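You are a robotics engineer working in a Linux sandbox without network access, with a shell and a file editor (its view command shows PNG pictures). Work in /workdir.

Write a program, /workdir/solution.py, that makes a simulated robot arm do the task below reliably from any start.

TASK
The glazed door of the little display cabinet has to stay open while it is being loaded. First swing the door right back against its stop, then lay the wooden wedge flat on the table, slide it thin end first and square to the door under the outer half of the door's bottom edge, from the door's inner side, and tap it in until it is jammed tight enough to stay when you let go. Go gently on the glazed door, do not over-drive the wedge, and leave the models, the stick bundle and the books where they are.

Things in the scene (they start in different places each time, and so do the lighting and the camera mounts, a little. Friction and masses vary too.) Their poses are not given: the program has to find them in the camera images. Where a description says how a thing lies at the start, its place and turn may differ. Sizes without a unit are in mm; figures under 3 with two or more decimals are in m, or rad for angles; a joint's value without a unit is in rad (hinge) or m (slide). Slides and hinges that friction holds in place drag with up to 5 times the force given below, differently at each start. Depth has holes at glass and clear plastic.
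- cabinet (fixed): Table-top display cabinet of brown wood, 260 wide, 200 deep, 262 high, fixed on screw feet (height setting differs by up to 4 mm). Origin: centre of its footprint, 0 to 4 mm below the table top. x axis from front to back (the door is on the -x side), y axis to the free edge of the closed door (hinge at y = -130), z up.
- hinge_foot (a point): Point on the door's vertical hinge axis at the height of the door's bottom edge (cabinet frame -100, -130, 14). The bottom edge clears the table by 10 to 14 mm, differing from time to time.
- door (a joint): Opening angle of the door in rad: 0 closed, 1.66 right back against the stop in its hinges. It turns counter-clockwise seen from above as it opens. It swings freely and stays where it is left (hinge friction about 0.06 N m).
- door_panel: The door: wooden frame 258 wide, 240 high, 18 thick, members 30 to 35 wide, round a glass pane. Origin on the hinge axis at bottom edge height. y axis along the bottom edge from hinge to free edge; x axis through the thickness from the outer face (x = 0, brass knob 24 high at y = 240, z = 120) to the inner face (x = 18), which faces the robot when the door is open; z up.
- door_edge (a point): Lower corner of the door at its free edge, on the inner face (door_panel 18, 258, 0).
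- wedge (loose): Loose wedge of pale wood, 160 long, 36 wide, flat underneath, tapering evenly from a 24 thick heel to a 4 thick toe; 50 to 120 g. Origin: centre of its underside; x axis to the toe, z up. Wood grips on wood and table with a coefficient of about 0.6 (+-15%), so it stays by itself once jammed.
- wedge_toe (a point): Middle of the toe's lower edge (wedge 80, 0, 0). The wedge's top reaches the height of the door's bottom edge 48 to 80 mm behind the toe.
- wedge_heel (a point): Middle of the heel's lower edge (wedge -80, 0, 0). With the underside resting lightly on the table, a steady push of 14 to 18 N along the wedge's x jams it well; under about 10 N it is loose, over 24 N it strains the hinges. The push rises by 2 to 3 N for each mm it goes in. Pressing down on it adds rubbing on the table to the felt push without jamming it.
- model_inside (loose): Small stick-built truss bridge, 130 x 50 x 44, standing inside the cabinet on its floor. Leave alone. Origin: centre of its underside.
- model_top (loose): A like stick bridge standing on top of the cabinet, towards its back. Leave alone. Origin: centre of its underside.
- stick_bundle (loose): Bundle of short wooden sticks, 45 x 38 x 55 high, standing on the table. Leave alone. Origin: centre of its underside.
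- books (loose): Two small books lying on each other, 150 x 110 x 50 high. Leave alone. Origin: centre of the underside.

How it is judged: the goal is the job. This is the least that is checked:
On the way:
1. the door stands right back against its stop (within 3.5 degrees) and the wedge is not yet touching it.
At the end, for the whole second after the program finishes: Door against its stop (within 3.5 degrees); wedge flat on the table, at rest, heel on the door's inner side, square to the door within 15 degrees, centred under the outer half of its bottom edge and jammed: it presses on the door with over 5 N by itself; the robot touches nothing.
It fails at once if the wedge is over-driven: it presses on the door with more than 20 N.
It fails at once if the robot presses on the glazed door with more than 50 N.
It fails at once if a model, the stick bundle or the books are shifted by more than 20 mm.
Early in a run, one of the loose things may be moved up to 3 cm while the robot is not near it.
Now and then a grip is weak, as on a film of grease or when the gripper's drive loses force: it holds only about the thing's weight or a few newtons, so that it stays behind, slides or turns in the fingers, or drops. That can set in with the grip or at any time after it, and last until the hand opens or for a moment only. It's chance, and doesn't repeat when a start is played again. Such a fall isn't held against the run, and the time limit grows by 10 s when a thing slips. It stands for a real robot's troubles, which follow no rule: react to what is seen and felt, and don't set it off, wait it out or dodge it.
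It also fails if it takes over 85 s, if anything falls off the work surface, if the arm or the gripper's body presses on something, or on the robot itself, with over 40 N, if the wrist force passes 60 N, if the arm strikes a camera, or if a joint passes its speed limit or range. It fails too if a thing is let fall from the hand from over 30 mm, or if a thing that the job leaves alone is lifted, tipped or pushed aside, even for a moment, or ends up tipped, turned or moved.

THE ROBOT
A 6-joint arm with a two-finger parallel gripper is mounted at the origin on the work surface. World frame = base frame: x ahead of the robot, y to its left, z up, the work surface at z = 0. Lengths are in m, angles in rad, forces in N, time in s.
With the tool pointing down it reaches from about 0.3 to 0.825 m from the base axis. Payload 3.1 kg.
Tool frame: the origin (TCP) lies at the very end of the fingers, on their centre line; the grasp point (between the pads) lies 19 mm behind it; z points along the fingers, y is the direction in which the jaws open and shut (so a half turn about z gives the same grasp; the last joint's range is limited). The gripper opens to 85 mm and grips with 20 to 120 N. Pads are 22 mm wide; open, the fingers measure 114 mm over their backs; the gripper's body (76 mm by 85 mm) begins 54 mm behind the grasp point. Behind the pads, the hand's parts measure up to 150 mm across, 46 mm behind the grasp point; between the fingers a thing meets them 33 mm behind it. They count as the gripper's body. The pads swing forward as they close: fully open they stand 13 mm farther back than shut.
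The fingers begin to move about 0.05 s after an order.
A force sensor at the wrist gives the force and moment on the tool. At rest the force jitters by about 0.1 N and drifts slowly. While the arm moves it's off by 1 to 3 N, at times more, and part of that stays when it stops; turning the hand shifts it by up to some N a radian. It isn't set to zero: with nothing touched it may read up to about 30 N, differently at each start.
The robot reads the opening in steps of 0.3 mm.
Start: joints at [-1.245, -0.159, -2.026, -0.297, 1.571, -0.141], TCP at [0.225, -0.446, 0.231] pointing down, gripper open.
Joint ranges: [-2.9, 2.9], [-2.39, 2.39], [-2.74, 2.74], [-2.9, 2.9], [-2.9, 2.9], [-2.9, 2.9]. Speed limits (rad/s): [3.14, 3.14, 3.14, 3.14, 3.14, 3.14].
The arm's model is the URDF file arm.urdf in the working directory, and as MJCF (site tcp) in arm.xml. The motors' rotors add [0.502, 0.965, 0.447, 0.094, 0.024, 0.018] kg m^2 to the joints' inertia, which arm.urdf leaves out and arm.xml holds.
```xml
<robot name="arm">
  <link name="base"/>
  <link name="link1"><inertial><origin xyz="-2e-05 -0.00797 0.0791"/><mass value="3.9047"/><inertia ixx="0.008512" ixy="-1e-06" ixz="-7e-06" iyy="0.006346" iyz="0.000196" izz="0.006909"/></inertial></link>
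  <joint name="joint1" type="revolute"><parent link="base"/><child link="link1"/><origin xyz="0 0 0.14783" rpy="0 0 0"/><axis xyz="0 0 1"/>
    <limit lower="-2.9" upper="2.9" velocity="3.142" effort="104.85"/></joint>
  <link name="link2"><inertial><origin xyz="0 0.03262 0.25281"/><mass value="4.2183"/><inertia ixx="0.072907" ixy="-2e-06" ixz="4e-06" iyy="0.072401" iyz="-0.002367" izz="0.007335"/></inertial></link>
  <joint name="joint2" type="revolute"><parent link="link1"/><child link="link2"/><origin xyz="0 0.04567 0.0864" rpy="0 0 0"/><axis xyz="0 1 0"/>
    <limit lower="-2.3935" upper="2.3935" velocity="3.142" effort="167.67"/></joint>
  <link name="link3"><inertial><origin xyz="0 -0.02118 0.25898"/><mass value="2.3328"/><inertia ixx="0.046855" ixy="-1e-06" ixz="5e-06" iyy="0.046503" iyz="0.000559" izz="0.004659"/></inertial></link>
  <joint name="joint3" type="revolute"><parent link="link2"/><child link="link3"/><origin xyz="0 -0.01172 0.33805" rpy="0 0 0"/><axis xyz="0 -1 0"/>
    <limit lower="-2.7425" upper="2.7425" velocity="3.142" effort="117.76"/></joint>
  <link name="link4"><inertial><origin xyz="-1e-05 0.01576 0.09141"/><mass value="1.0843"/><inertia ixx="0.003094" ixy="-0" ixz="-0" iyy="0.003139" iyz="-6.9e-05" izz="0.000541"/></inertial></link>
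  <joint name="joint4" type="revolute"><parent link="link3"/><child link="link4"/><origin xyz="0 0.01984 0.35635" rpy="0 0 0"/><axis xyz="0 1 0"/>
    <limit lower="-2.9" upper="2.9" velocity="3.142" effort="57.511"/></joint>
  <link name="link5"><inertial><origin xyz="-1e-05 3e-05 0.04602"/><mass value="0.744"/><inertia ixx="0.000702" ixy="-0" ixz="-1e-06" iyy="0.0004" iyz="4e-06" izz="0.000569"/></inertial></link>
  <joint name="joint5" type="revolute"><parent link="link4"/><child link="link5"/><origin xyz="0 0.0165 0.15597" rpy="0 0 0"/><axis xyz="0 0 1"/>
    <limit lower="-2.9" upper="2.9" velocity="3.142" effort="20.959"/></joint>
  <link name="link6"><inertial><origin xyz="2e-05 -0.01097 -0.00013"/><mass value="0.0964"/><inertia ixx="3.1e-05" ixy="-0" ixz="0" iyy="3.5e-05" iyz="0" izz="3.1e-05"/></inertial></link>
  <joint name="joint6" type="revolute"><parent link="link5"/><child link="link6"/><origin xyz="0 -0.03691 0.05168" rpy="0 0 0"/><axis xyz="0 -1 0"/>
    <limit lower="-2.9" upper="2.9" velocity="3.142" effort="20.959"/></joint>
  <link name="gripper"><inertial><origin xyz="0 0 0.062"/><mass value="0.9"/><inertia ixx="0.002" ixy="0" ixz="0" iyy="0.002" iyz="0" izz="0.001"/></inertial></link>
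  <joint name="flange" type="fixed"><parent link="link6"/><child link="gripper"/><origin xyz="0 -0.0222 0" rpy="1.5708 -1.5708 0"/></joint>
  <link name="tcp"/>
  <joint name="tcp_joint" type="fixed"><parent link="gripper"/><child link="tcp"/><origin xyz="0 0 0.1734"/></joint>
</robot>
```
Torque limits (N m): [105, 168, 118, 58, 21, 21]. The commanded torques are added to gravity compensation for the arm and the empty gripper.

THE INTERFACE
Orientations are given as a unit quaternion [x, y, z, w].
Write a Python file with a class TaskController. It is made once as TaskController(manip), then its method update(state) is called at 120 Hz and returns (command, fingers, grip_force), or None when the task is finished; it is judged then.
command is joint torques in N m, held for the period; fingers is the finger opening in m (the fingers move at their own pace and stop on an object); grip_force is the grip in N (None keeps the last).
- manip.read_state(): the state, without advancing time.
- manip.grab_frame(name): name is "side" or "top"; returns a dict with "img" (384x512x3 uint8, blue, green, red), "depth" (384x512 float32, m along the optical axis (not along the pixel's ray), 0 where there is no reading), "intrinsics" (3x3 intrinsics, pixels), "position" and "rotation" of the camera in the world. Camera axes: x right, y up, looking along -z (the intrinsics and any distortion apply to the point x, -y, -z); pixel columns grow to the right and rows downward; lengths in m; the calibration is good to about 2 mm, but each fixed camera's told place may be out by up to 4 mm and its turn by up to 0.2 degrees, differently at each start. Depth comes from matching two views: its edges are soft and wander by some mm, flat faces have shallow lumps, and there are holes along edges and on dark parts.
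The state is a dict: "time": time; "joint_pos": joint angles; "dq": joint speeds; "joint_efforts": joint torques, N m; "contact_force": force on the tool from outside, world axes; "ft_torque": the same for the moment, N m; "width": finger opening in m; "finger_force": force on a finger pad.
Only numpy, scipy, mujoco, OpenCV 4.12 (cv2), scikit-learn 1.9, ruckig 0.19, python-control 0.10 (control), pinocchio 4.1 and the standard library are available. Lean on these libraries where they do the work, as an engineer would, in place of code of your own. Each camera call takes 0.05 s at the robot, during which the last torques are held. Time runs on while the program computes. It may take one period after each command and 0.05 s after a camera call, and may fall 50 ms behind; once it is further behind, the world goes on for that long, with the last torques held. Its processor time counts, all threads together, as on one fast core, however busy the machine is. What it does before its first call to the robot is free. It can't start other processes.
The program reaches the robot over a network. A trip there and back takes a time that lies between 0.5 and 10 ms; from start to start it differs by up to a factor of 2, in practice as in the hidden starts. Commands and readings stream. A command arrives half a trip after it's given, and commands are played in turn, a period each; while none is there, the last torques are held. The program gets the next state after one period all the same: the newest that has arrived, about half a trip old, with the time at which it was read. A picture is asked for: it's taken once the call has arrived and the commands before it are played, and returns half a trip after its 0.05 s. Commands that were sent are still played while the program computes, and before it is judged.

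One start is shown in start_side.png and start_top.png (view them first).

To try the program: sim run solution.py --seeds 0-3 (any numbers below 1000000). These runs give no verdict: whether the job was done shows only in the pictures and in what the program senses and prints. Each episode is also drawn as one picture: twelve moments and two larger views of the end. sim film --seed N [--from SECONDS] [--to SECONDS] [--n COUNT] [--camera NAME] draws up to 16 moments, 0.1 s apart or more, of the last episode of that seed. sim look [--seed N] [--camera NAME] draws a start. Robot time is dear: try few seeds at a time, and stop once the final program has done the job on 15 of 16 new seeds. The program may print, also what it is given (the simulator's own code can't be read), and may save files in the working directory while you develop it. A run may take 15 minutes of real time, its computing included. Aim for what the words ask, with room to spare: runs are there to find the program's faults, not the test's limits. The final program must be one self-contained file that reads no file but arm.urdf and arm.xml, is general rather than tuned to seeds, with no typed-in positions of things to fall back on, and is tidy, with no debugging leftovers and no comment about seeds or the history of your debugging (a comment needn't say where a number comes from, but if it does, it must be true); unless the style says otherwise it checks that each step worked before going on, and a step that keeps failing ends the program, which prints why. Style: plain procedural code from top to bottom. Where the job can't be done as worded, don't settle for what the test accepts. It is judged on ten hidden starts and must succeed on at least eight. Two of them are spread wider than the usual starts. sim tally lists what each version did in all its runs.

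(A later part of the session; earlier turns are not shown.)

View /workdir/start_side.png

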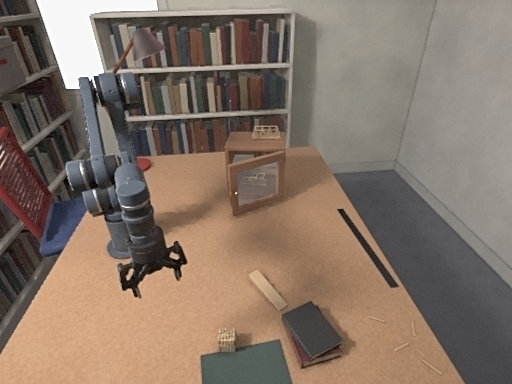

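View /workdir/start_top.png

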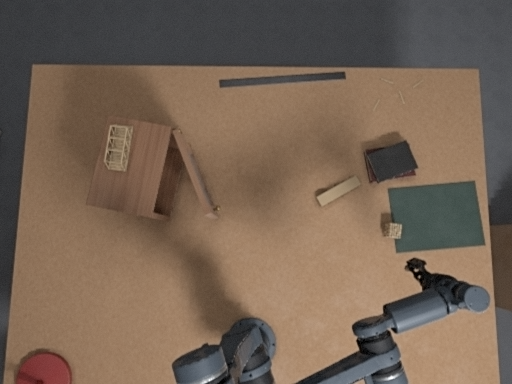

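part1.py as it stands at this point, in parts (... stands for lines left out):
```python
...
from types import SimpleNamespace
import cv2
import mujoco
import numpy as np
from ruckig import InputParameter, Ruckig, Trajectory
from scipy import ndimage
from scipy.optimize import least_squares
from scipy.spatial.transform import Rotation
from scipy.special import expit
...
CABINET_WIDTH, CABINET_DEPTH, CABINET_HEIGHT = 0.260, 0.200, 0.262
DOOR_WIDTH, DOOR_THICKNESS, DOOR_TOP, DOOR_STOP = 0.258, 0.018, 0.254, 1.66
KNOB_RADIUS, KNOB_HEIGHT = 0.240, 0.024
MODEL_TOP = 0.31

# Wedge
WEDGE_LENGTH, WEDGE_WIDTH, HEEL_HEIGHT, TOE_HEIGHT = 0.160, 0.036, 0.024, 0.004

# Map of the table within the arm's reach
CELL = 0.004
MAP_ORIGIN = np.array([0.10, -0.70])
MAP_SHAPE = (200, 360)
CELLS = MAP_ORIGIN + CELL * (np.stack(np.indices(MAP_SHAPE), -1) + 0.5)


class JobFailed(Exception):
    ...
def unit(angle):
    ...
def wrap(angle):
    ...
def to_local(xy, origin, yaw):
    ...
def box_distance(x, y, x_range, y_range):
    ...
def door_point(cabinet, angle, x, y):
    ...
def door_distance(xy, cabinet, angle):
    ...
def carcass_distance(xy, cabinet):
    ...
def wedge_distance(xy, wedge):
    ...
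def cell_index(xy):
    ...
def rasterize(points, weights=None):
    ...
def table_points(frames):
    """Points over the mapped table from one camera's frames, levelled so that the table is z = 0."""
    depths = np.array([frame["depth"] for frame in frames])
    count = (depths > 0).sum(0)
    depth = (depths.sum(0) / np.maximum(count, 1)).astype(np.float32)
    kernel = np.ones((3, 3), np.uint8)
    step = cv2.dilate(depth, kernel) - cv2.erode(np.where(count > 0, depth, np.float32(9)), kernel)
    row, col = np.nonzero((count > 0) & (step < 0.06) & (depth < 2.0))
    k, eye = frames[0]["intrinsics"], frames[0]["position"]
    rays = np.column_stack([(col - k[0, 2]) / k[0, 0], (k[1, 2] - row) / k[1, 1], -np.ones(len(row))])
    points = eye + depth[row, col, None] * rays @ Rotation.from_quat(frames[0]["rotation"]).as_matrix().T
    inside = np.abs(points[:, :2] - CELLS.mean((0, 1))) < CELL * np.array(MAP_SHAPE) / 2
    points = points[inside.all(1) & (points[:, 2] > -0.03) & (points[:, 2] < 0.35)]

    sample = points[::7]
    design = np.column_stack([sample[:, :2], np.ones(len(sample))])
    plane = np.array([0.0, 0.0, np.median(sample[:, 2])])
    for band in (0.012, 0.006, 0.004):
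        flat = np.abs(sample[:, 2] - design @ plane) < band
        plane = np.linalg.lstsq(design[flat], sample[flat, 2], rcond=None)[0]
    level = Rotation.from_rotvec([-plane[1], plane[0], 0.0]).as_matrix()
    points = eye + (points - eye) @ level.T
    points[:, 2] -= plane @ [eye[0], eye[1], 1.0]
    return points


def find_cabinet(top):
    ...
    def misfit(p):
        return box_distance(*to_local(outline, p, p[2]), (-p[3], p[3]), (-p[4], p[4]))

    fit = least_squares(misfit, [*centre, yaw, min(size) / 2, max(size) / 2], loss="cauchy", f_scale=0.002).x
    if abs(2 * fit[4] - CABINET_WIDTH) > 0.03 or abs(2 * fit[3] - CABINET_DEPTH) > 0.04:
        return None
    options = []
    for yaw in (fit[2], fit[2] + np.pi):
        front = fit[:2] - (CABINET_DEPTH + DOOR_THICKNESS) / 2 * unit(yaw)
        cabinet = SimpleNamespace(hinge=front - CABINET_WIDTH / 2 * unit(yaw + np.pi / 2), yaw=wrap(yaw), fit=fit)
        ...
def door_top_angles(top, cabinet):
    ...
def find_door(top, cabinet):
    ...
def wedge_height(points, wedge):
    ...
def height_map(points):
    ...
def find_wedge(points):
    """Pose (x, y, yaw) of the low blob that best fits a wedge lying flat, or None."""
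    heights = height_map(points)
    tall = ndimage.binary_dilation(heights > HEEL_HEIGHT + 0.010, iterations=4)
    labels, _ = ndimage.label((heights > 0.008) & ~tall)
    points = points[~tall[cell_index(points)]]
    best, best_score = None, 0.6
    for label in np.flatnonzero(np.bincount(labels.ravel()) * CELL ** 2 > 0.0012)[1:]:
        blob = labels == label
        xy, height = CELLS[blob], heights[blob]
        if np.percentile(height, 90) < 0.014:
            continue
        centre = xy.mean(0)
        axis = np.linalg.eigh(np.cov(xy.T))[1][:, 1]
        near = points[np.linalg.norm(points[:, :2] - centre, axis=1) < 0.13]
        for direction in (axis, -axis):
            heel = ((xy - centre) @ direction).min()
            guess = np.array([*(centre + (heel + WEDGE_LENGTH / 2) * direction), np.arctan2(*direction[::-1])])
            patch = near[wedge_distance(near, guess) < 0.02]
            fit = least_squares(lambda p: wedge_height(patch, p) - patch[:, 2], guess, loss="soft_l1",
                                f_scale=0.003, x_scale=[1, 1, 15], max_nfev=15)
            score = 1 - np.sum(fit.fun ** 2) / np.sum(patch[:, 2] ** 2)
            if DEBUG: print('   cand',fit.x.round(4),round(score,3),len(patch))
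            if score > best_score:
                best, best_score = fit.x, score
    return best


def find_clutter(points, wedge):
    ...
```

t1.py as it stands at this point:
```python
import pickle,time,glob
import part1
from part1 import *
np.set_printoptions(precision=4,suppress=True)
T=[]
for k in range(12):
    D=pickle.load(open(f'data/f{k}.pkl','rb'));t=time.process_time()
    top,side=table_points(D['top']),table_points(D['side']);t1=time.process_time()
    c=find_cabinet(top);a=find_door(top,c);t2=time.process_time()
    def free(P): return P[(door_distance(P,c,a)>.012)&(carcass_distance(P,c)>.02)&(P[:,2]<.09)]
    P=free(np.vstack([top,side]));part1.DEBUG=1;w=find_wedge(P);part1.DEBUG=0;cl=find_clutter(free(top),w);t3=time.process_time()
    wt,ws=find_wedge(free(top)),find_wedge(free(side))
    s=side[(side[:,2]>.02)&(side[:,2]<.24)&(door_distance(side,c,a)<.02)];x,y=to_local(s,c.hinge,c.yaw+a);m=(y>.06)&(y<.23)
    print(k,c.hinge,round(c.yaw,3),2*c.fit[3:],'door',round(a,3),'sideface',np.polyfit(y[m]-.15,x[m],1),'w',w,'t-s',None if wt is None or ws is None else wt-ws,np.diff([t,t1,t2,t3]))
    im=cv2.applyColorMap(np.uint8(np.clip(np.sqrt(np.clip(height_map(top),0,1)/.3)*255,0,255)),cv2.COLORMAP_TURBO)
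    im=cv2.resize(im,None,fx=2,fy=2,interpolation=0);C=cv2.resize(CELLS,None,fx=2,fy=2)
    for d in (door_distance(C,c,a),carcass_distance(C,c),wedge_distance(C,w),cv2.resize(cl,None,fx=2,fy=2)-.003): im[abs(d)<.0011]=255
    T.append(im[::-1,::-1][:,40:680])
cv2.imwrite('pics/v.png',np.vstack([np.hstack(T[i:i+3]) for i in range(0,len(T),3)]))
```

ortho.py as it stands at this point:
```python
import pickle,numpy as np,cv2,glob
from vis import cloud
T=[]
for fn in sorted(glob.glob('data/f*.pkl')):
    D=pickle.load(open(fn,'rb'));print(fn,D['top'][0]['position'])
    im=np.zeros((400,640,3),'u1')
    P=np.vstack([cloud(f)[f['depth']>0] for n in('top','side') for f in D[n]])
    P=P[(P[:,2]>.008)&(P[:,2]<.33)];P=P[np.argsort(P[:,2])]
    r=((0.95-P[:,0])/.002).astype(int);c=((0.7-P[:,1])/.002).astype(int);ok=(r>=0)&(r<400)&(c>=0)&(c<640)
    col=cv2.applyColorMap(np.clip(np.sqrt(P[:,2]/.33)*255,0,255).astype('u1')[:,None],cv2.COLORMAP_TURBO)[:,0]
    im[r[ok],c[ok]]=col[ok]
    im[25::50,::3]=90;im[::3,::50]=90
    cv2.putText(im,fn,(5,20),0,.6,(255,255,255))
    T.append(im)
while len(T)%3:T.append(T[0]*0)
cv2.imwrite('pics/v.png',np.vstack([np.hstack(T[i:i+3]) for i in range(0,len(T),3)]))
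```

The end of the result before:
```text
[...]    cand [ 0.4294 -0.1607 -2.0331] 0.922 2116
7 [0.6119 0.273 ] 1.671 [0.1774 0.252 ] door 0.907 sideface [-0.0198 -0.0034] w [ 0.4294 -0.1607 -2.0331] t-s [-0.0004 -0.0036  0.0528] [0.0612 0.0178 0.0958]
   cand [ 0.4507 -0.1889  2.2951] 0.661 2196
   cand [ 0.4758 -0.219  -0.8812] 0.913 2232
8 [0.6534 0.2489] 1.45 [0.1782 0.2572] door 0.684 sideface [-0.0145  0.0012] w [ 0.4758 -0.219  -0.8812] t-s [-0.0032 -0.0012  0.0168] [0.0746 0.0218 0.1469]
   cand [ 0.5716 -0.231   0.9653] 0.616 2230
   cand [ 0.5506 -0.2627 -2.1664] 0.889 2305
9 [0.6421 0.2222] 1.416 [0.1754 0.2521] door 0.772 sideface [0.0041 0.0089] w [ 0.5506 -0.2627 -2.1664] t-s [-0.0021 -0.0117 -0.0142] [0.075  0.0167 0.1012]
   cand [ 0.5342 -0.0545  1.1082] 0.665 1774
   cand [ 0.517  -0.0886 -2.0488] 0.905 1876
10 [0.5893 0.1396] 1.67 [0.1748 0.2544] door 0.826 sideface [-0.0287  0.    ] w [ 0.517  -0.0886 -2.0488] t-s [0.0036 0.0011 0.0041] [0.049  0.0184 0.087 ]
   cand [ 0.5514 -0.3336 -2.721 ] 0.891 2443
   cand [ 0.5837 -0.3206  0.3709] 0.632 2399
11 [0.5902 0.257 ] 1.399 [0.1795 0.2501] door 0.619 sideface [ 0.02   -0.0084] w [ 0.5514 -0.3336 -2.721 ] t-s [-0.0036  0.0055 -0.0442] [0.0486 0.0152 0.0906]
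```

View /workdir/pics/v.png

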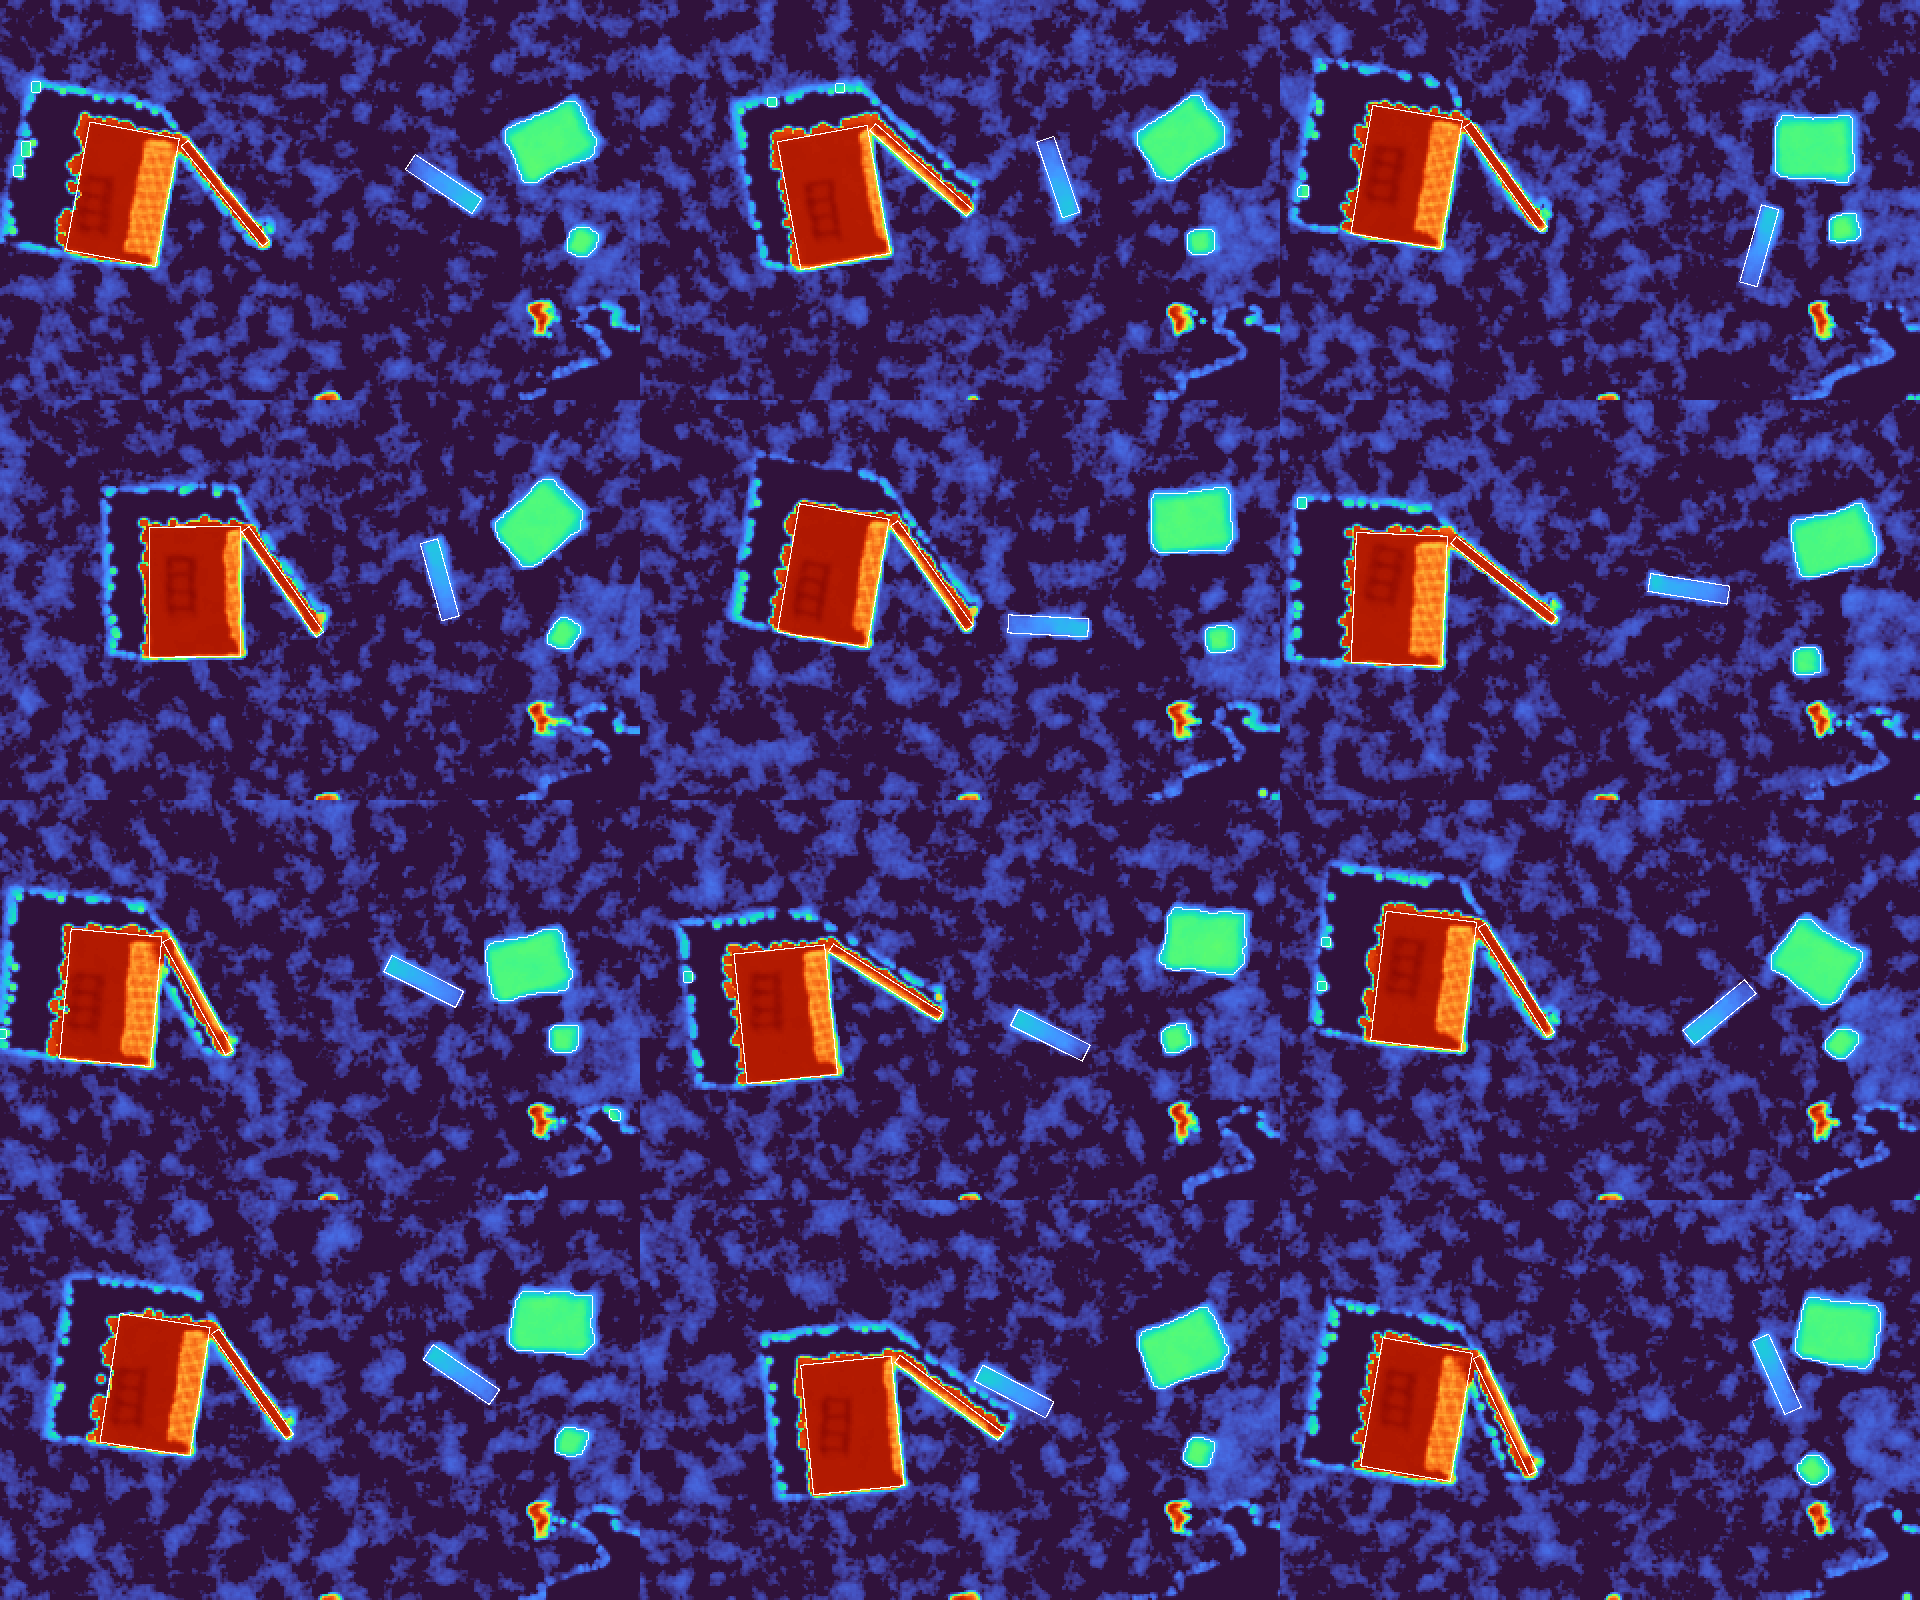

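```bash
cd /workdir; python3 - <<'E'
s=open('part1.py').read()
s=s.replace("DEBUG=0\n","").replace("            if DEBUG: print('   cand',fit.x.round(4),round(score,3),len(patch))\n","").replace(", fit=fit)",")")
s=s.replace('''    kernel = np.ones((3, 3), np.uint8)
    step = cv2.dilate(depth, kernel) - cv2.erode(np.where(count > 0, depth, np.float32(9)), kernel)
    row, col = np.nonzero((count > 0) & (step < 0.06) & (depth < 2.0))
''','''    nearest = cv2.erode(np.where(count > 0, depth, np.float32(np.inf)), np.ones((7, 7), np.uint8))
    smeared = depth - nearest > 0.09  # just behind the edge of something much nearer
    row, col = np.nonzero((count > 0) & ~smeared & (depth < 2.0))
''')
s=s.replace("best, best_score = None, 0.6","best, best_score = None, 0.72")
s=s.replace('''# Map of the table''','''# Arm
PERIOD = 1 / 120
MODEL = mujoco.MjModel.from_xml_path("arm.xml")
LINK = {i: MODEL.body(f"link{i}").pos for i in range(1, 7)}
SHOULDER_HEIGHT = LINK[1][2] + LINK[2][2]
UPPER_ARM, FOREARM, WRIST = LINK[3][2], LINK[4][2], LINK[5][2] + LINK[6][2]
SIDE_OFFSET = sum(LINK[i][1] for i in (2, 3, 4, 5))
HAND = MODEL.site("tcp").pos[2] - LINK[6][1] - MODEL.body("gripper").pos[1]
JOINT_LIMIT = MODEL.jnt_range[:, 1] - np.array([0.1, 0.1, 0.04, 0.1, 0.1, 0.06])
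JOINT_SPEED = 2.0
TORQUE_LIMIT = 0.8 * np.array([105, 168, 118, 58, 21, 21])
BANDWIDTH = 28.0
PAD_HALF_WIDTH = 0.011

# How the job is done
TRAVEL_HEIGHT = 0.30      # fingertips clear of the door
TIP_HEIGHT = 0.004        # fingertips at work on the wedge
MARGIN = 0.010            # least clearance in a plan
GRIP_FORCE = 50.0
SWING_RADIUS = 0.225      # where the fingers push on the door's top member
STOP_FORCE = 5.0          # push that shows the door is against its stop
WEDGE_RADIUS = 0.195      # middle of the outer half of the door's bottom edge
LAY_GAP = 0.012           # toe to door when the wedge is laid down
SLIDE_DEPTH = 0.036       # toe past the door's inner face when the wedge is let go, still loose
JAM_FORCE = 16.0
TRIES = 4

# Map of the table''')
s+='''

def look(robot, cabinet=None):
    """Move the arm out of the cameras' way and find the cabinet, the door, the wedge and the clutter."""
    yield from travel(robot, robot.lookout)
    for _ in range(TRIES):
        yield from rest(robot)
        frames = [[robot.manip.grab_frame(name) for _ in range(2)] for name in ("top", "side")]
        top, side = map(table_points, frames)
        seen = cabinet or find_cabinet(top)
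        door = find_door(top, seen) if seen else None
        wedge = None
        if door is not None:
            top, side = (p[(p[:, 2] < 0.09) & (door_distance(p, seen, door) > 0.014)
                           & (carcass_distance(p, seen) > 0.02)] for p in (top, side))
            wedge = find_wedge(np.vstack([top, side]))
        if wedge is not None:
            scene = SimpleNamespace(cabinet=seen, door=door, wedge=wedge, clutter=find_clutter(top, wedge))
            yield from rest(robot)
            return scene
    raise JobFailed("cannot see the cabinet and its door" if door is None else "cannot see the wedge lying flat")


# ---------------------------------------------------------------- arm

def base_angle(xy):
    radius = np.maximum(np.hypot(xy[..., 0], xy[..., 1]), SIDE_OFFSET)
    return np.arctan2(xy[..., 1], xy[..., 0]) - np.arcsin(SIDE_OFFSET / radius)


def joints_for(pose):
    """Joint angles, elbow up, for tool poses; NaN where out of reach."""
    q1 = base_angle(pose)
    out = (pose[..., :2] * unit(q1)).sum(-1) - WRIST
    up = pose[..., 2] + HAND - SHOULDER_HEIGHT
    cosine = (out ** 2 + up ** 2 - UPPER_ARM ** 2 - FOREARM ** 2) / (2 * UPPER_ARM * FOREARM)
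    bend = np.arccos(np.where(np.abs(cosine) < 0.98, cosine, np.nan))
    q2 = np.arctan2(out, up) - np.arctan2(FOREARM * np.sin(bend), UPPER_ARM + FOREARM * np.cos(bend))
    return np.stack([q1, q2, -bend, np.pi / 2 - q2 - bend, np.full_like(q1, np.pi / 2), q1 - pose[..., 3]], -1)


def reachable(pose):
    return (np.abs(joints_for(pose)) <= JOINT_LIMIT).all(-1)


def tool_pose(robot):
    """The tool's measured pose."""
    robot.data.qpos[:] = q = robot.state["joint_pos"]
    mujoco.mj_kinematics(MODEL, robot.data)
    return np.array([*robot.data.site("tcp").xpos, q[0] - q[5]])


def hand_pose(xy, z, yaw):
    """A tool pose for a job that either side of the hand can do, with the last joint nearest its middle."""
    return np.array([*xy, z, yaw + np.pi * np.round((base_angle(xy) - yaw) / np.pi)])


def at_height(pose, z):
    return np.array([pose[0], pose[1], z, pose[3]])


def shifted(pose, direction, distance):
    return pose + np.array([*(distance * direction), 0.0, 0.0])


def line(start, end, s):
    """Poses a share s of the way along a straight line, with the last joint turning evenly."""
    poses = start + np.multiply.outer(s, end - start)
    poses[..., 3] += base_angle(poses) - (1 - s) * base_angle(start) - s * base_angle(end)
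    return poses


def servo(robot, pose):
    """The command for one period: computed torque with integral action against the joints' friction."""
    q, dq = robot.state["joint_pos"], robot.state["dq"]
    q_ref = joints_for(pose)
    dq_ref = (q_ref - robot.q_ref) / PERIOD
    ddq_ref = np.clip((dq_ref - robot.dq_ref) / PERIOD, -15, 15)
    error = robot.q_ref - q
    robot.integral = np.clip(robot.integral + 4.0 * PERIOD * error, -0.02, 0.02)
    robot.pose, robot.q_ref, robot.dq_ref = pose, q_ref, dq_ref
    data = robot.data
    data.qpos[:], data.qvel[:] = q, dq
    data.qacc[:] = ddq_ref + BANDWIDTH ** 2 * (error + robot.integral) + 1.6 * BANDWIDTH * (dq_ref - dq)
    mujoco.mj_inverse(MODEL, data)
    return np.clip(data.qfrc_inverse, -TORQUE_LIMIT, TORQUE_LIMIT), robot.opening, GRIP_FORCE


def hold(robot, seconds):
    """Keep still; returns the mean wrist force of the second half of that time."""
    forces = []
    for _ in range(round(seconds / PERIOD)):
        yield servo(robot, robot.pose)
        forces.append(robot.state["contact_force"])
    return np.mean(forces[len(forces) // 2:], axis=0)


def rest(robot):
    """Settle, then leave the arm to its gravity compensation, so that it is safe to look and to plan."""
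    yield from hold(robot, 0.2)
    robot.integral = np.zeros(6)
    yield np.zeros(6), robot.opening, GRIP_FORCE


def follow(robot, path, speed, stop=None):
    """Run along path(s), s from 0 to 1, from rest to rest. Returns True if stop() ended it early."""
    poses = path(np.linspace(0, 1, 41))
    if not (np.abs(joints_for(poses)) <= JOINT_LIMIT + 0.01).all():
        raise JobFailed(f"the way to {poses[-1, :3].round(3)} is out of the arm's reach")
    length = max(np.linalg.norm(np.diff(poses[:, :3], axis=0), axis=1).sum(), 1e-4)
    turn = max(40 * np.abs(np.diff(joints_for(poses), axis=0)).max(), 1e-4)
    goal = InputParameter(1)
    goal.target_position = [1.0]
    goal.max_velocity = [min(speed / length, JOINT_SPEED / turn)]
    goal.max_acceleration = [min((0.3 + 3 * speed) / length, 6.0 / turn)]
    goal.max_jerk = [8 * goal.max_acceleration[0]]
    timing = Trajectory(1)
    Ruckig(1).calculate(goal, timing)
    for t in np.arange(PERIOD, timing.duration + PERIOD, PERIOD):
        yield servo(robot, path(timing.at_time(min(t, timing.duration))[0][0]))
        if stop and stop():
            return True
    return False


def move(robot, end, speed, stop=None):
    start = robot.pose
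    return (yield from follow(robot, lambda s: line(start, end, s), speed, stop))


def travel(robot, end):
    """Take the empty hand up, across above the door's height, and down to a pose."""
    if np.linalg.norm(end[:2] - robot.pose[:2]) > 0.002:
        for pose in (at_height(robot.pose, TRAVEL_HEIGHT), at_height(end, TRAVEL_HEIGHT)):
            yield from move(robot, pose, 0.6)
    yield from move(robot, end, 0.5)


def pressing(robot, zero, direction, limit):
    """A stop condition: the hand pushes along a direction with more than limit newtons."""
    direction = np.append(direction, 0.0)[:3]
    return lambda: (zero - robot.force) @ direction > limit


def lower(robot, z, limit=8.0):
    """Go down slowly. Returns False if the hand came down on something first."""
    zero = yield from hold(robot, 0.1)
    return not (yield from move(robot, at_height(robot.pose, z), 0.04, pressing(robot, zero, (0, 0, -1), limit)))


def set_fingers(robot, opening):
    """Order an opening and wait until the fingers stand still."""
    robot.opening = opening
    yield from hold(robot, 0.15)
    for _ in range(20):
        width = robot.state["width"]
        yield from hold(robot, 0.1)
        if abs(robot.state["width"] - width) < 0.0005:
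            return


def holding_wedge(robot):
    return abs(robot.state["width"] - WEDGE_WIDTH) < 0.004


# ---------------------------------------------------------------- planning

def clearance(scene, door, centres, radii):
    """Least gap between spheres and the door, the cabinet with its model, and the clutter."""
    z = centres[..., 2]
    knob = np.linalg.norm(centres[..., :2] - door_point(scene.cabinet, door, -KNOB_HEIGHT / 2, KNOB_RADIUS), axis=-1)
    gaps = [np.hypot(np.maximum(distance, 0), np.maximum(z - height, 0)) for distance, height in (
        (door_distance(centres, scene.cabinet, door), DOOR_TOP),
        (knob - KNOB_HEIGHT / 2, 0.15),
        (carcass_distance(centres, scene.cabinet), MODEL_TOP),
        (scene.clutter[cell_index(centres)], 0.056))]
    return (np.min(gaps, axis=0) - radii).min(-1)


def spheres_on(poses, yaw, spheres):
    """World centres of spheres (x, y, z, radius) given in a frame at each tool pose with heading yaw."""
    yaw = np.asarray(yaw)[..., None]
    xy = poses[..., None, :2] + spheres[:, :1] * unit(yaw) + spheres[:, 1:2] * unit(yaw + np.pi / 2)
    return np.concatenate([xy, (poses[..., 2:3] + spheres[:, 2])[..., None]], -1)


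def arm_clearance(scene, door, poses, opening):
    """Clearance of hand and arm, modelled as spheres, at tool poses; -1 where out of reach."""
    jaw = opening / 2
    finger = [(jaw + 0.005, 0.015, 0.012), (jaw + 0.007, 0.035, 0.013), (jaw + 0.010, 0.062, 0.018),
              (0.052, 0.09, 0.022), (0.052, 0.115, 0.022)]
    hand = np.array([(0, side * y, z, r) for side in (-1, 1) for y, z, r in finger]
                    + [(0, 0, z, 0.043) for z in np.linspace(0.11, 0.27, 5)])
    arm = np.array([(-back, 0, HAND, 0.040) for back in (0.05, 0.09, 0.13, 0.17)]
                   + [(-WRIST, y, HAND, 0.052) for y in (0.0, -0.045, -0.09)]
                   + [(-WRIST - 0.05, -0.06, HAND + 0.04, 0.055)])
    gap = np.minimum(clearance(scene, door, spheres_on(poses, poses[..., 3], hand), hand[:, 3]),
                     clearance(scene, door, spheres_on(poses, base_angle(poses), arm), arm[:, 3]))
    return np.where(reachable(poses), gap, -1.0)


def wedge_clearance(scene, door, poses, grasp):
    """Clearance of the held wedge at tool poses."""
    body = np.array([(x - grasp.offset, y, -TIP_HEIGHT, 0.009)
                     for x in np.linspace(-0.073, 0.073, 9) for y in (-0.011, 0.011)])
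    return clearance(scene, door, spheres_on(poses, poses[..., 3] + grasp.turn, body), body[:, 3])


def grasps(scene, door, wedge):
    """Clear grasps across the wedge's thick half, best first. The wedge's yaw is the tool's plus turn."""
    for opening in (0.068, 0.056):
        for offset in (-0.035, -0.022, -0.048, -0.062, -0.008):
            first = hand_pose(wedge[:2] + offset * unit(wedge[2]), TIP_HEIGHT, wedge[2])
            for flip in (0.0, np.pi, -np.pi):
                pose = first + [0, 0, 0, flip]
                if arm_clearance(scene, door, pose, opening) > MARGIN:
                    yield SimpleNamespace(pose=pose, opening=opening, offset=offset, turn=wedge[2] - pose[3])


def put_pose(grasp, wedge):
    """The tool pose that puts the held wedge at a pose on the table."""
    xy = wedge[:2] + grasp.offset * unit(wedge[2])
    return np.array([*xy, TIP_HEIGHT, base_angle(xy) + wrap(wedge[2] - grasp.turn - base_angle(xy))])


def plan_carry(scene, grasp, start, end):
    """Waypoints from above start to above end, as low over the table as the clutter allows, or None."""
    s = np.linspace(0, 1, 25)
    for lift in (0.025, 0.08, TRAVEL_HEIGHT):
        a, b = at_height(start, lift), at_height(end, lift)
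        routes = [[a, b]]
        for reach in (0.05, 0.10):
            for heading in np.arange(8) * np.pi / 4:
                routes += [[a, shifted(via, unit(heading), reach), b] for via in (a, b, line(a, b, 0.5))]
        for route in routes:
            poses = np.vstack([line(p, q, s) for p, q in zip(route, route[1:])])
            gap = wedge_clearance(scene, scene.door, poses, grasp)
            # The wedge may start or end close to something; away from there it needs more room.
            progress = np.linspace(0, 1, len(poses))
            needed = np.minimum(2 * MARGIN, np.minimum(gap[0] + 0.05 * progress, gap[-1] + 0.05 * progress[::-1]))
            if (gap >= needed - 0.002).all() and arm_clearance(scene, scene.door, poses, WEDGE_WIDTH).min() > MARGIN:
                return route
    return None


def wedge_outline(wedge):
    along = np.linspace(-WEDGE_LENGTH / 2, WEDGE_LENGTH / 2, 17)[:, None] * unit(wedge[2])
    return np.vstack([wedge[:2] + along + side * WEDGE_WIDTH / 2 * unit(wedge[2] + np.pi / 2) for side in (-1, 1)])


def plan_transfer(scene, target, slide=0.0):
    """Grasp and route that bring the wedge to a target pose and leave room to slide it on, or None."""
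    pull = np.zeros(2)
    if door_distance(wedge_outline(scene.wedge), scene.cabinet, scene.door).min() < 0.008:
        yaw = scene.cabinet.yaw + scene.door
        x, _ = to_local(wedge_outline(scene.wedge), scene.cabinet.hinge, yaw)
        pull = unit(yaw) * (DOOR_THICKNESS + LAY_GAP - x.min() if x.mean() > 0 else -LAY_GAP - x.max())
    for grasp in grasps(scene, scene.door, scene.wedge):
        start, end = shifted(grasp.pose, pull, 1.0), put_pose(grasp, target)
        stations = np.array([start, end, shifted(end, unit(target[2]), slide)])
        if arm_clearance(scene, scene.door, stations, 0.056).min() > MARGIN:
            route = plan_carry(scene, grasp, start, end)
            if route:
                return SimpleNamespace(grasp=grasp, start=start, route=route)
    return None


def sweep_gap(scene, wedge):
    """How close the door comes to a wedge on its way to the stop."""
    outline = wedge_outline(wedge)
    return min(door_distance(outline, scene.cabinet, angle).min() for angle in np.linspace(scene.door, DOOR_STOP, 20))


def obstructs_door(scene):
    """Whether the wedge lies in or near the door's swing, or could not be picked up behind the open door."""
    return sweep_gap(scene, scene.wedge) < 0.03 or not any(grasps(scene, DOOR_STOP, scene.wedge))


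def plan_parking(scene):
    """A transfer to the nearest free spot from which the wedge can be taken to the open door, or None."""
    spots = CELLS[::8, ::8].reshape(-1, 2)
    spots = spots[np.abs(np.linalg.norm(spots, axis=1) - 0.53) < 0.11]
    spots = spots[np.argsort(np.linalg.norm(spots - scene.wedge[:2], axis=1))][:80]
    square = scene.cabinet.yaw + DOOR_STOP - np.pi
    for spot in spots:
        for yaw in (square, square + np.pi / 2, square - np.pi / 2):
            target = np.array([*spot, yaw])
            if (scene.clutter[cell_index(wedge_outline(target))].min() > 0.05 and sweep_gap(scene, target) > 0.05
                    and carcass_distance(wedge_outline(target), scene.cabinet).min() > 0.05
                    and any(grasps(scene, DOOR_STOP, target))):
                plan = plan_transfer(scene, target)
                if plan:
                    return plan
    return None


# ---------------------------------------------------------------- the door

def door_arc(cabinet, x, start, end):
    """Path of the shut fingers, just below the door's top, at x in the frame of a door that turns."""
    first = hand_pose(door_point(cabinet, start, x, SWING_RADIUS), DOOR_TOP - 0.024, cabinet.yaw + start)

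    def path(s):
        turn = np.asarray(s) * (end - start)
        xy = door_point(cabinet, start + turn, x, SWING_RADIUS)
        return np.stack([xy[..., 0], xy[..., 1], np.full_like(turn, first[2]), first[3] + turn], -1)

    return path


def swing(robot, scene, end):
    """Push the door by its top member from where it stands to an angle, leaving the fingers there."""
    sense = np.sign(end - scene.door)
    x = DOOR_THICKNESS + PAD_HALF_WIDTH if sense > 0 else -PAD_HALF_WIDTH
    gap = min(0.08, scene.door / 2 - 0.05) if sense > 0 else 0.08
    path = door_arc(scene.cabinet, x, scene.door - sense * gap, end)
    robot.opening = 0.0
    yield from travel(robot, at_height(path(0.0), DOOR_TOP + 0.02))
    if not (yield from lower(robot, path(0.0)[2])):
        return False
    zero = yield from hold(robot, 0.1)
    return not (yield from follow(robot, path, 0.10, lambda: np.linalg.norm(robot.force - zero) > 12.0))


def open_door(robot, scene):
    """Swing the door until its stop is felt. Returns the inner face's offset from where it was seen, or None."""
    cabinet, inward = scene.cabinet, unit(scene.cabinet.yaw + DOOR_STOP)
    offset = None
    if (yield from swing(robot, scene, max(DOOR_STOP - 0.07, scene.door + 0.001))):
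        zero = yield from hold(robot, 0.2)
        beyond = shifted(robot.pose, inward, -0.035)
        if (yield from move(robot, beyond, 0.012, pressing(robot, zero, -inward, STOP_FORCE))):
            yield from hold(robot, 0.15)
            offset = (tool_pose(robot)[:2] - cabinet.hinge) @ inward - PAD_HALF_WIDTH - DOOR_THICKNESS
            yield from move(robot, shifted(robot.pose, inward, 0.003), 0.01)
    yield from move(robot, shifted(robot.pose, inward, 0.008), 0.05)
    return offset


def door_at_stop(scene):
    return abs(scene.door - DOOR_STOP) < np.radians(3.0)


def clear_the_swing(robot, scene):
    """Move the wedge out of the door's way, first easing the door to if it hides the wedge from the hand."""
    plan = plan_parking(scene) if any(grasps(scene, scene.door, scene.wedge)) else None
    if plan:
        yield from transfer(robot, plan)
        return
    for angle in np.arange(scene.door - 0.15, 0.3, -0.05):
        if any(grasps(scene, angle + 0.08, scene.wedge)):
            yield from swing(robot, scene, angle)
            yield from move(robot, shifted(robot.pose, unit(scene.cabinet.yaw + angle), -0.008), 0.05)
            return
    raise JobFailed("the wedge lies in the door's way and cannot be picked up there")


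# ---------------------------------------------------------------- the wedge

def pick_and_lay(robot, plan):
    """Carry the wedge along a plan and lay it on the table, still held. Returns False if the grip is lost."""
    robot.opening = plan.grasp.opening
    yield from travel(robot, at_height(plan.grasp.pose, 0.035))
    if not (yield from lower(robot, TIP_HEIGHT)):
        return False
    yield from set_fingers(robot, 0.0)
    for pose in (plan.start, *plan.route, at_height(plan.route[-1], 0.025)):
        if not holding_wedge(robot):
            return False
        yield from move(robot, pose, 0.25 if pose[2] > TIP_HEIGHT else 0.06)
    yield from lower(robot, TIP_HEIGHT, limit=10.0)
    return holding_wedge(robot)


def transfer(robot, plan, slide=0.0):
    """Lay the wedge down as planned, slide it on, toe first, and let go. Returns whether the grip held."""
    held = yield from pick_and_lay(robot, plan)
    if held and slide:
        forward = unit(robot.pose[3] + plan.grasp.turn)
        zero = yield from hold(robot, 0.1)
        yield from move(robot, shifted(robot.pose, forward, slide), 0.04, pressing(robot, zero, forward, 7.0))
        held = holding_wedge(robot)
    yield from set_fingers(robot, max(0.056, robot.state["width"] + 0.002))
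    yield from move(robot, at_height(robot.pose, max(robot.pose[2], 0.03)), 0.15)
    return held


def wedge_at_door(scene, face_offset):
    """How far the toe is past the inner face, where the wedge's axis crosses the door, and its skew."""
    yaw = scene.cabinet.yaw + DOOR_STOP
    toe = scene.wedge[:2] + WEDGE_LENGTH / 2 * unit(scene.wedge[2])
    x, y = to_local(toe, scene.cabinet.hinge, yaw)
    depth, skew = DOOR_THICKNESS + face_offset - x, wrap(scene.wedge[2] - yaw - np.pi)
    return depth, y + depth * np.sin(skew), skew


def lined_up(scene, face_offset, most_skew):
    depth, radius, skew = wedge_at_door(scene, face_offset)
    return 0.005 < depth < 0.11 and abs(radius - WEDGE_RADIUS) < 0.035 and abs(skew) < np.radians(most_skew)


def insert_wedge(robot, scene, face_offset):
    """Lay the wedge square before the door and slide its toe under. Returns a point on its axis, if felt."""
    x = DOOR_THICKNESS + face_offset + LAY_GAP + WEDGE_LENGTH / 2
    for radius in (WEDGE_RADIUS, WEDGE_RADIUS + 0.02, WEDGE_RADIUS - 0.02):
        target = np.array([*door_point(scene.cabinet, DOOR_STOP, x, radius), scene.cabinet.yaw + DOOR_STOP - np.pi])
        plan = plan_transfer(scene, target, LAY_GAP + SLIDE_DEPTH)
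        if plan:
            return target[:2] if (yield from transfer(robot, plan, LAY_GAP + SLIDE_DEPTH)) else None
    # The last joint cannot make the whole turn in one grasp: put the wedge down part of the way round.
    plan = plan_parking(scene)
    if not plan:
        raise JobFailed("there is no clear way to bring the wedge to the door")
    yield from transfer(robot, plan)
    return None


def tap(robot, forward, force):
    """One slow push on the heel up to a force, and off again. Returns the push as felt on release."""
    zero = yield from hold(robot, 0.25)
    yield from move(robot, shifted(robot.pose, forward, 0.02), 0.006, pressing(robot, zero, forward, force))
    loaded = yield from hold(robot, 0.25)
    yield from move(robot, shifted(robot.pose, forward, -0.005), 0.015)
    free = yield from hold(robot, 0.25)
    return (free - loaded)[:2] @ forward


def jam_wedge(robot, scene, on_axis):
    """Push the heel with the fingertips until the wedge bites, then tap it tight. Returns the last push."""
    yaw = scene.cabinet.yaw + DOOR_STOP - np.pi
    forward, left = unit(yaw), unit(yaw + np.pi / 2)
    heel = scene.wedge[:2] - WEDGE_LENGTH / 2 * unit(scene.wedge[2])
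    if on_axis is not None and abs((on_axis - heel) @ left) < 0.010:
        heel = heel + left * ((on_axis - heel) @ left)
    starts = [hand_pose(heel - (PAD_HALF_WIDTH + gap) * forward, TIP_HEIGHT, yaw) for gap in (0.016, 0.011, 0.006)]
    start = next((pose for pose in starts if arm_clearance(scene, scene.door, pose, 0.008) > MARGIN), None)
    if start is None:
        raise JobFailed("the fingers cannot get behind the wedge's heel")
    robot.opening = 0.008
    yield from travel(robot, at_height(start, 0.035))
    if not (yield from lower(robot, TIP_HEIGHT)):
        return 0.0

    # The stroke ends before the hand could meet the door.
    room = (door_point(scene.cabinet, DOOR_STOP, DOOR_THICKNESS, 0.0) - start[:2]) @ forward - 0.07
    zero = yield from hold(robot, 0.2)
    if not (yield from move(robot, shifted(start, forward, room), 0.018, pressing(robot, zero, forward, 7.0))):
        return 0.0
    yield from move(robot, shifted(robot.pose, forward, -0.004), 0.015)
    force = JAM_FORCE - 4.0
    for _ in range(TRIES):
        push = yield from tap(robot, forward, force)
        if push > JAM_FORCE - 1.5:
            break
        force = min(force + JAM_FORCE - push, JAM_FORCE + 2.0)
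    yield from move(robot, shifted(robot.pose, forward, -0.003), 0.05)
    return push


# ---------------------------------------------------------------- the job

def job(robot):
    scene = yield from look(robot)
    cabinet = scene.cabinet

    # Make way for the door.
    for attempt in range(TRIES + 1):
        if not obstructs_door(scene):
            break
        if attempt == TRIES:
            raise JobFailed("the wedge stays in the door's way")
        yield from clear_the_swing(robot, scene)
        scene = yield from look(robot, cabinet)

    # Swing the door back against its stop.
    for _ in range(TRIES):
        face_offset = yield from open_door(robot, scene)
        scene = yield from look(robot, cabinet)
        if face_offset is not None and door_at_stop(scene):
            break
    else:
        raise JobFailed("the door does not go back against its stop")

    # Lay the wedge down and slide its toe under the door.
    for _ in range(TRIES):
        on_axis = yield from insert_wedge(robot, scene, face_offset)
        scene = yield from look(robot, cabinet)
        if lined_up(scene, face_offset, most_skew=6):
            break
    else:
        raise JobFailed("the wedge does not come to lie square under the door")

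    # Tap it tight.
    for _ in range(TRIES):
        push = yield from jam_wedge(robot, scene, on_axis)
        scene = yield from look(robot, cabinet)
        if not (lined_up(scene, face_offset, most_skew=12) and door_at_stop(scene)):
            raise JobFailed("the wedge or the door went astray while the wedge was tapped in")
        if push > JAM_FORCE - 2.0:
            print(f"Done: the door is at its stop and the wedge is jammed with a push of {push:.1f} N.")
            return
    raise JobFailed("the wedge does not jam")


class TaskController:
    def __init__(self, manip):
        MODEL.opt.gravity[:] = 0.0  # the robot adds its own gravity compensation
        MODEL.opt.disableflags |= mujoco.mjtDisableBit.mjDSBL_CONSTRAINT
        state = manip.read_state()
        robot = SimpleNamespace(manip=manip, data=mujoco.MjData(MODEL), state=state, force=state["contact_force"],
                                opening=0.085, dq_ref=np.zeros(6), integral=np.zeros(6))
        robot.pose = tool_pose(robot)
        robot.q_ref = joints_for(robot.pose)
        robot.lookout = at_height(robot.pose, TRAVEL_HEIGHT)
        self.robot, self.steps = robot, job(robot)

    def update(self, state):
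        self.robot.state = state
        self.robot.force = 0.6 * self.robot.force + 0.4 * state["contact_force"]
        try:
            return next(self.steps, None)
        except JobFailed as failure:
            print(f"Giving up: {failure}.")
            return None
'''
open('solution.py','w').write(s)
E
cat > devtail.py <<'E'

import pickle,time,inspect
np.set_printoptions(precision=4,suppress=True,linewidth=150)
_R=[None];_S=[]
def _wrap(name):
    f=globals()[name]
    def g(robot,*a,**k):
        t=robot.state['time'];r=yield from f(robot,*a,**k)
        if name=='look':
            _S.append(r);c=r.cabinet
            x=f"hinge {c.hinge} yaw {c.yaw:.3f} door {r.door:.3f} wedge {r.wedge} rel {np.array(wedge_at_door(r,0))}"
        elif name=='transfer': x=f"{r} off {a[0].grasp.offset} open {a[0].grasp.opening} n {len(a[0].route)} z {a[0].route[0][2]}"
        elif name=='set_fingers': x=robot.state['width']
        else: x=r
        print(f"{t:5.1f}-{robot.state['time']:5.1f} {name} {x}", tool_pose(robot) if name in('tap',) else '');return r
    globals()[name]=g
for n in('look','swing','open_door','transfer','tap','jam_wedge'): _wrap(n)
_T=TaskController
class TaskController(_T):
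    def __init__(s,m): super().__init__(m);s.log=[];s.n=0
    def update(s,st):
        c=super().update(st);r=s.robot
        s.log.append(np.r_[st['time'],r.pose,tool_pose(r),st['contact_force'],st['width'],r.q_ref-st['joint_pos'],np.zeros(6) if c is None else c[0],st['ft_torque'],st['finger_force']])
        if c is None:
            tag='%.0f_%.0f'%tuple(_S[0].cabinet.hinge*1000) if _S else 'x'
            pickle.dump((np.array(s.log),[vars(x) for x in _S]),open(f'data/log_{tag}.pkl','wb'));print('log',tag)
        return c
E
cat > t2.py <<'E'
import pickle,time
from solution import *
np.set_printoptions(precision=4,suppress=True)
d=mujoco.MjData(MODEL);p=np.array([.5,.1,.05,.7]);d.qpos[:]=joints_for(p);mujoco.mj_kinematics(MODEL,d);print(d.site_xpos,d.site_xmat)
for k in range(12):
    D=pickle.load(open(f'data/f{k}.pkl','rb'))
    top,side=table_points(D['top'][:2]),table_points(D['side'][:2])
    c=find_cabinet(top);a=find_door(top,c)
    def free(P): return P[(door_distance(P,c,a)>.014)&(carcass_distance(P,c)>.02)&(P[:,2]<.09)]
    w=find_wedge(free(np.vstack([top,side])));sc=SimpleNamespace(cabinet=c,door=a,wedge=w,clutter=find_clutter(free(top),w))
    t=time.process_time();ob=obstructs_door(sc);print(k,c.hinge,round(c.yaw,3),round(a,3),w,ob,round(sweep_gap(sc,w),3),end=' ')
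    if ob:
        for an in np.arange(a,.2,-.05):
            if any(grasps(sc,an,w)): break
        print('door',an,end=' ');sc.door=an;p=plan_parking(sc)
    else:
        sc.door=DOOR_STOP;p=plan_transfer(sc,np.array([*door_point(c,DOOR_STOP,.11,.195),c.yaw+DOOR_STOP-np.pi]),.048)
        if not p: print('PARK',end=' ');p=plan_parking(sc)
    print(p and (p.grasp.offset,p.grasp.opening,len(p.route),p.route[-1]),round(time.process_time()-t,3))
E
OMP_NUM_THREADS=1 python3 t2.py
```

```text
[[0.5  0.1  0.05]] [[ 0.7648  0.6442 -0.      0.6442 -0.7648  0.      0.     -0.     -1.    ]]
0 [0.6203 0.2865] 1.388 0.871 [ 0.5317 -0.2273  0.9795] False 0.183 (-0.035, 0.068, 3, array([ 0.4577,  0.1059,  0.025 , -0.0937])) 0.034
1 [0.6531 0.1886] 1.752 0.663 [ 0.546  -0.1765  0.3214] False 0.066 (-0.035, 0.068, 2, array([ 0.5654, -0.038 ,  0.025 ,  0.2701])) 0.012
2 [0.6562 0.2797] 1.402 0.804 [ 0.4083 -0.2986  2.8629] False 0.348 (-0.035, 0.068, 2, array([ 0.4962,  0.0967,  0.025 , -0.0792])) 0.017
3 [0.6494 0.1616] 1.573 0.602 [ 0.5402 -0.2192 -2.8716] False 0.086 (-0.035, 0.068, 3, array([ 0.5227, -0.0458,  0.025 ,  0.0912])) 0.025
4 [0.6612 0.1447] 1.399 0.788 [ 0.4479 -0.1566  1.5244] False 0.035 (-0.035, 0.068, 2, array([ 0.5006, -0.0376,  0.025 , -0.0828])) 0.014
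5 [0.6267 0.3053] 1.516 0.942 [ 0.5224 -0.1569 -1.7394] False 0.135 (-0.035, 0.068, 3, array([0.4885, 0.1054, 0.025 , 0.0346])) 0.029
6 [0.625  0.3182] 1.486 0.586 [ 0.5368 -0.1878 -2.0363] False 0.173 (-0.035, 0.068, 3, array([0.4809, 0.1225, 0.025 , 0.0049])) 0.022
7 [0.6127 0.2734] 1.673 0.904 [ 0.4293 -0.1613 -2.0276] False 0.132 (-0.035, 0.068, 2, array([0.5074, 0.0544, 0.025 , 0.1915])) 0.013
8 [0.6558 0.2534] 1.471 0.678 [ 0.4756 -0.2189 -0.8809] False 0.196 (-0.035, 0.068, 2, array([ 0.5088,  0.0599,  0.025 , -0.0103])) 0.012
9 [0.6428 0.224 ] 1.419 0.774 [ 0.5504 -0.2627 -2.1634] False 0.157 (-0.035, 0.068, 3, array([ 0.4859,  0.0384,  0.025 , -0.0621])) 0.033
10 [0.5895 0.1379] 1.659 0.833 [ 0.5172 -0.0883 -2.0502] True -0.009 door 0.332934680105229 (-0.008, 0.068, 2, array([ 0.5101, -0.2194,  0.025 , -2.9638])) 0.438
11 [0.5888 0.2563] 1.39 0.626 [ 0.5508 -0.3341 -2.716 ] False 0.289 (-0.062, 0.056, 3, array([ 0.3997,  0.0779,  0.025 , -0.0915])) 0.083
```

```bash
cd /workdir; python3 - <<'E'
s=open('solution.py').read()
s=s.replace("SWING_RADIUS = 0.225 ","SWING_RADIUS = 0.235 ")
s=s.replace("(-0.035, -0.022, -0.048, -0.062, -0.008)","(-0.035, -0.022, -0.048, -0.062, -0.008, 0.008, 0.022)").replace("Clear grasps across the wedge's thick half","Clear grasps across the wedge")
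s=s.replace("    for grasp in grasps(scene, scene.door, scene.wedge):\n        start, end","""    short_turns_first = sorted(grasps(scene, scene.door, scene.wedge),
                               key=lambda grasp: abs(put_pose(grasp, target)[3] - grasp.pose[3]) > 3.5)
    for grasp in short_turns_first:
        start, end""")
s=s.replace("np.arange(scene.door - 0.15, 0.3, -0.05)","np.arange(scene.door - 0.15, 0.2, -0.03)")
open('solution.py','w').write(s)
E
cat > plot.py <<'E'
import pickle,sys,numpy as np,cv2
L,S=pickle.load(open(f'data/log_{sys.argv[1]}.pkl','rb'))
if len(sys.argv)>2: L=L[(L[:,0]>float(sys.argv[2]))&(L[:,0]<float(sys.argv[3]))]
t=L[:,0];rows=[]
for name,Y in (('pose',L[:,5:8]-(L[0,5:8] if len(sys.argv)>2 else 0)),('err mm',np.clip((L[:,1:4]-L[:,5:8])*1e3,-6,6)),('F',L[:,9:12]-L[0,9:12]),('qerr',np.clip(L[:,13:19],-.03,.03)),('tau',L[:,19:25]),('w',L[:,12:13])):
    im=np.full((220,1700,3),255,'u1');lo,hi=Y.min(),Y.max()+1e-6
    X=lambda x:60+(x-t[0])/(t[-1]-t[0])*1630;V=lambda y:210-(y-lo)/(hi-lo)*200
    for g in np.linspace(lo,hi,6): cv2.line(im,(60,int(V(g))),(1700,int(V(g))),(220,)*3);cv2.putText(im,'%.3g'%g,(0,int(V(g))+4),0,.4,(0,0,0))
    for g in np.arange(np.ceil(t[0]),t[-1],2 if t[-1]-t[0]>20 else 1): cv2.line(im,(int(X(g)),0),(int(X(g)),220),(220,)*3);cv2.putText(im,'%d'%g,(int(X(g)),218),0,.4,(0,0,0))
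    for y,c in zip(Y.T,((0,0,255),(0,160,0),(255,0,0),(200,0,200),(0,180,200),(0,0,0))): cv2.polylines(im,[np.int32(np.c_[X(t),V(y)])],False,c)
    cv2.putText(im,name,(70,15),0,.6,(0,0,0));rows.append(im)
cv2.imwrite('pics/v.png',np.vstack(rows))
E
cat solution.py devtail.py > dev.py; sim run dev.py --seeds 0-0
```

```text
seed 0: ran (38.05 s, 0.08 s of it while the program computed)
  peaks (forces smoothed over 0.04 s; joint_speed as a share of its limit): {'wrist_N': 27.72, 'joint_speed': 0.63}
  printed:
      0.0-  1.3 look hinge [0.6181 0.2837] yaw 1.374 door 0.881 wedge [ 0.5314 -0.2272  0.9805] rel [0.0239 0.4677 1.0884] 
      1.3-  6.9 swing True 
      1.3-  9.2 open_door 0.004104020596286673 
      9.2- 11.8 look hinge [0.6181 0.2837] yaw 1.374 door 1.641 wedge [ 0.5346 -0.2441  0.9865] rel [0.0285 0.488  1.0944] 
     11.8- 21.9 transfer True off -0.035 open 0.068 n 3 z 0.025 
     21.9- 25.0 look hinge [0.6181 0.2837] yaw 1.374 door 1.637 wedge [ 0.532  0.1   -0.081] rel [0.0321 0.1906 0.0269] 
     31.0- 33.3 tap 22.248138258583456 [ 0.4542  0.1053  0.0028 -0.0817]
     25.0- 33.6 jam_wedge 22.248138258583456 
     33.6- 36.8 look hinge [0.6181 0.2837] yaw 1.374 door 1.639 wedge [ 0.5501  0.0996 -0.0711] rel [0.0501 0.1893 0.0368] 
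    Done: the door is at its stop and the wedge is jammed with a push of 22.2 N.
    log 618_284
seed 0 drawn, picture: /workdir/pics/film_13_0.png
1 run
```

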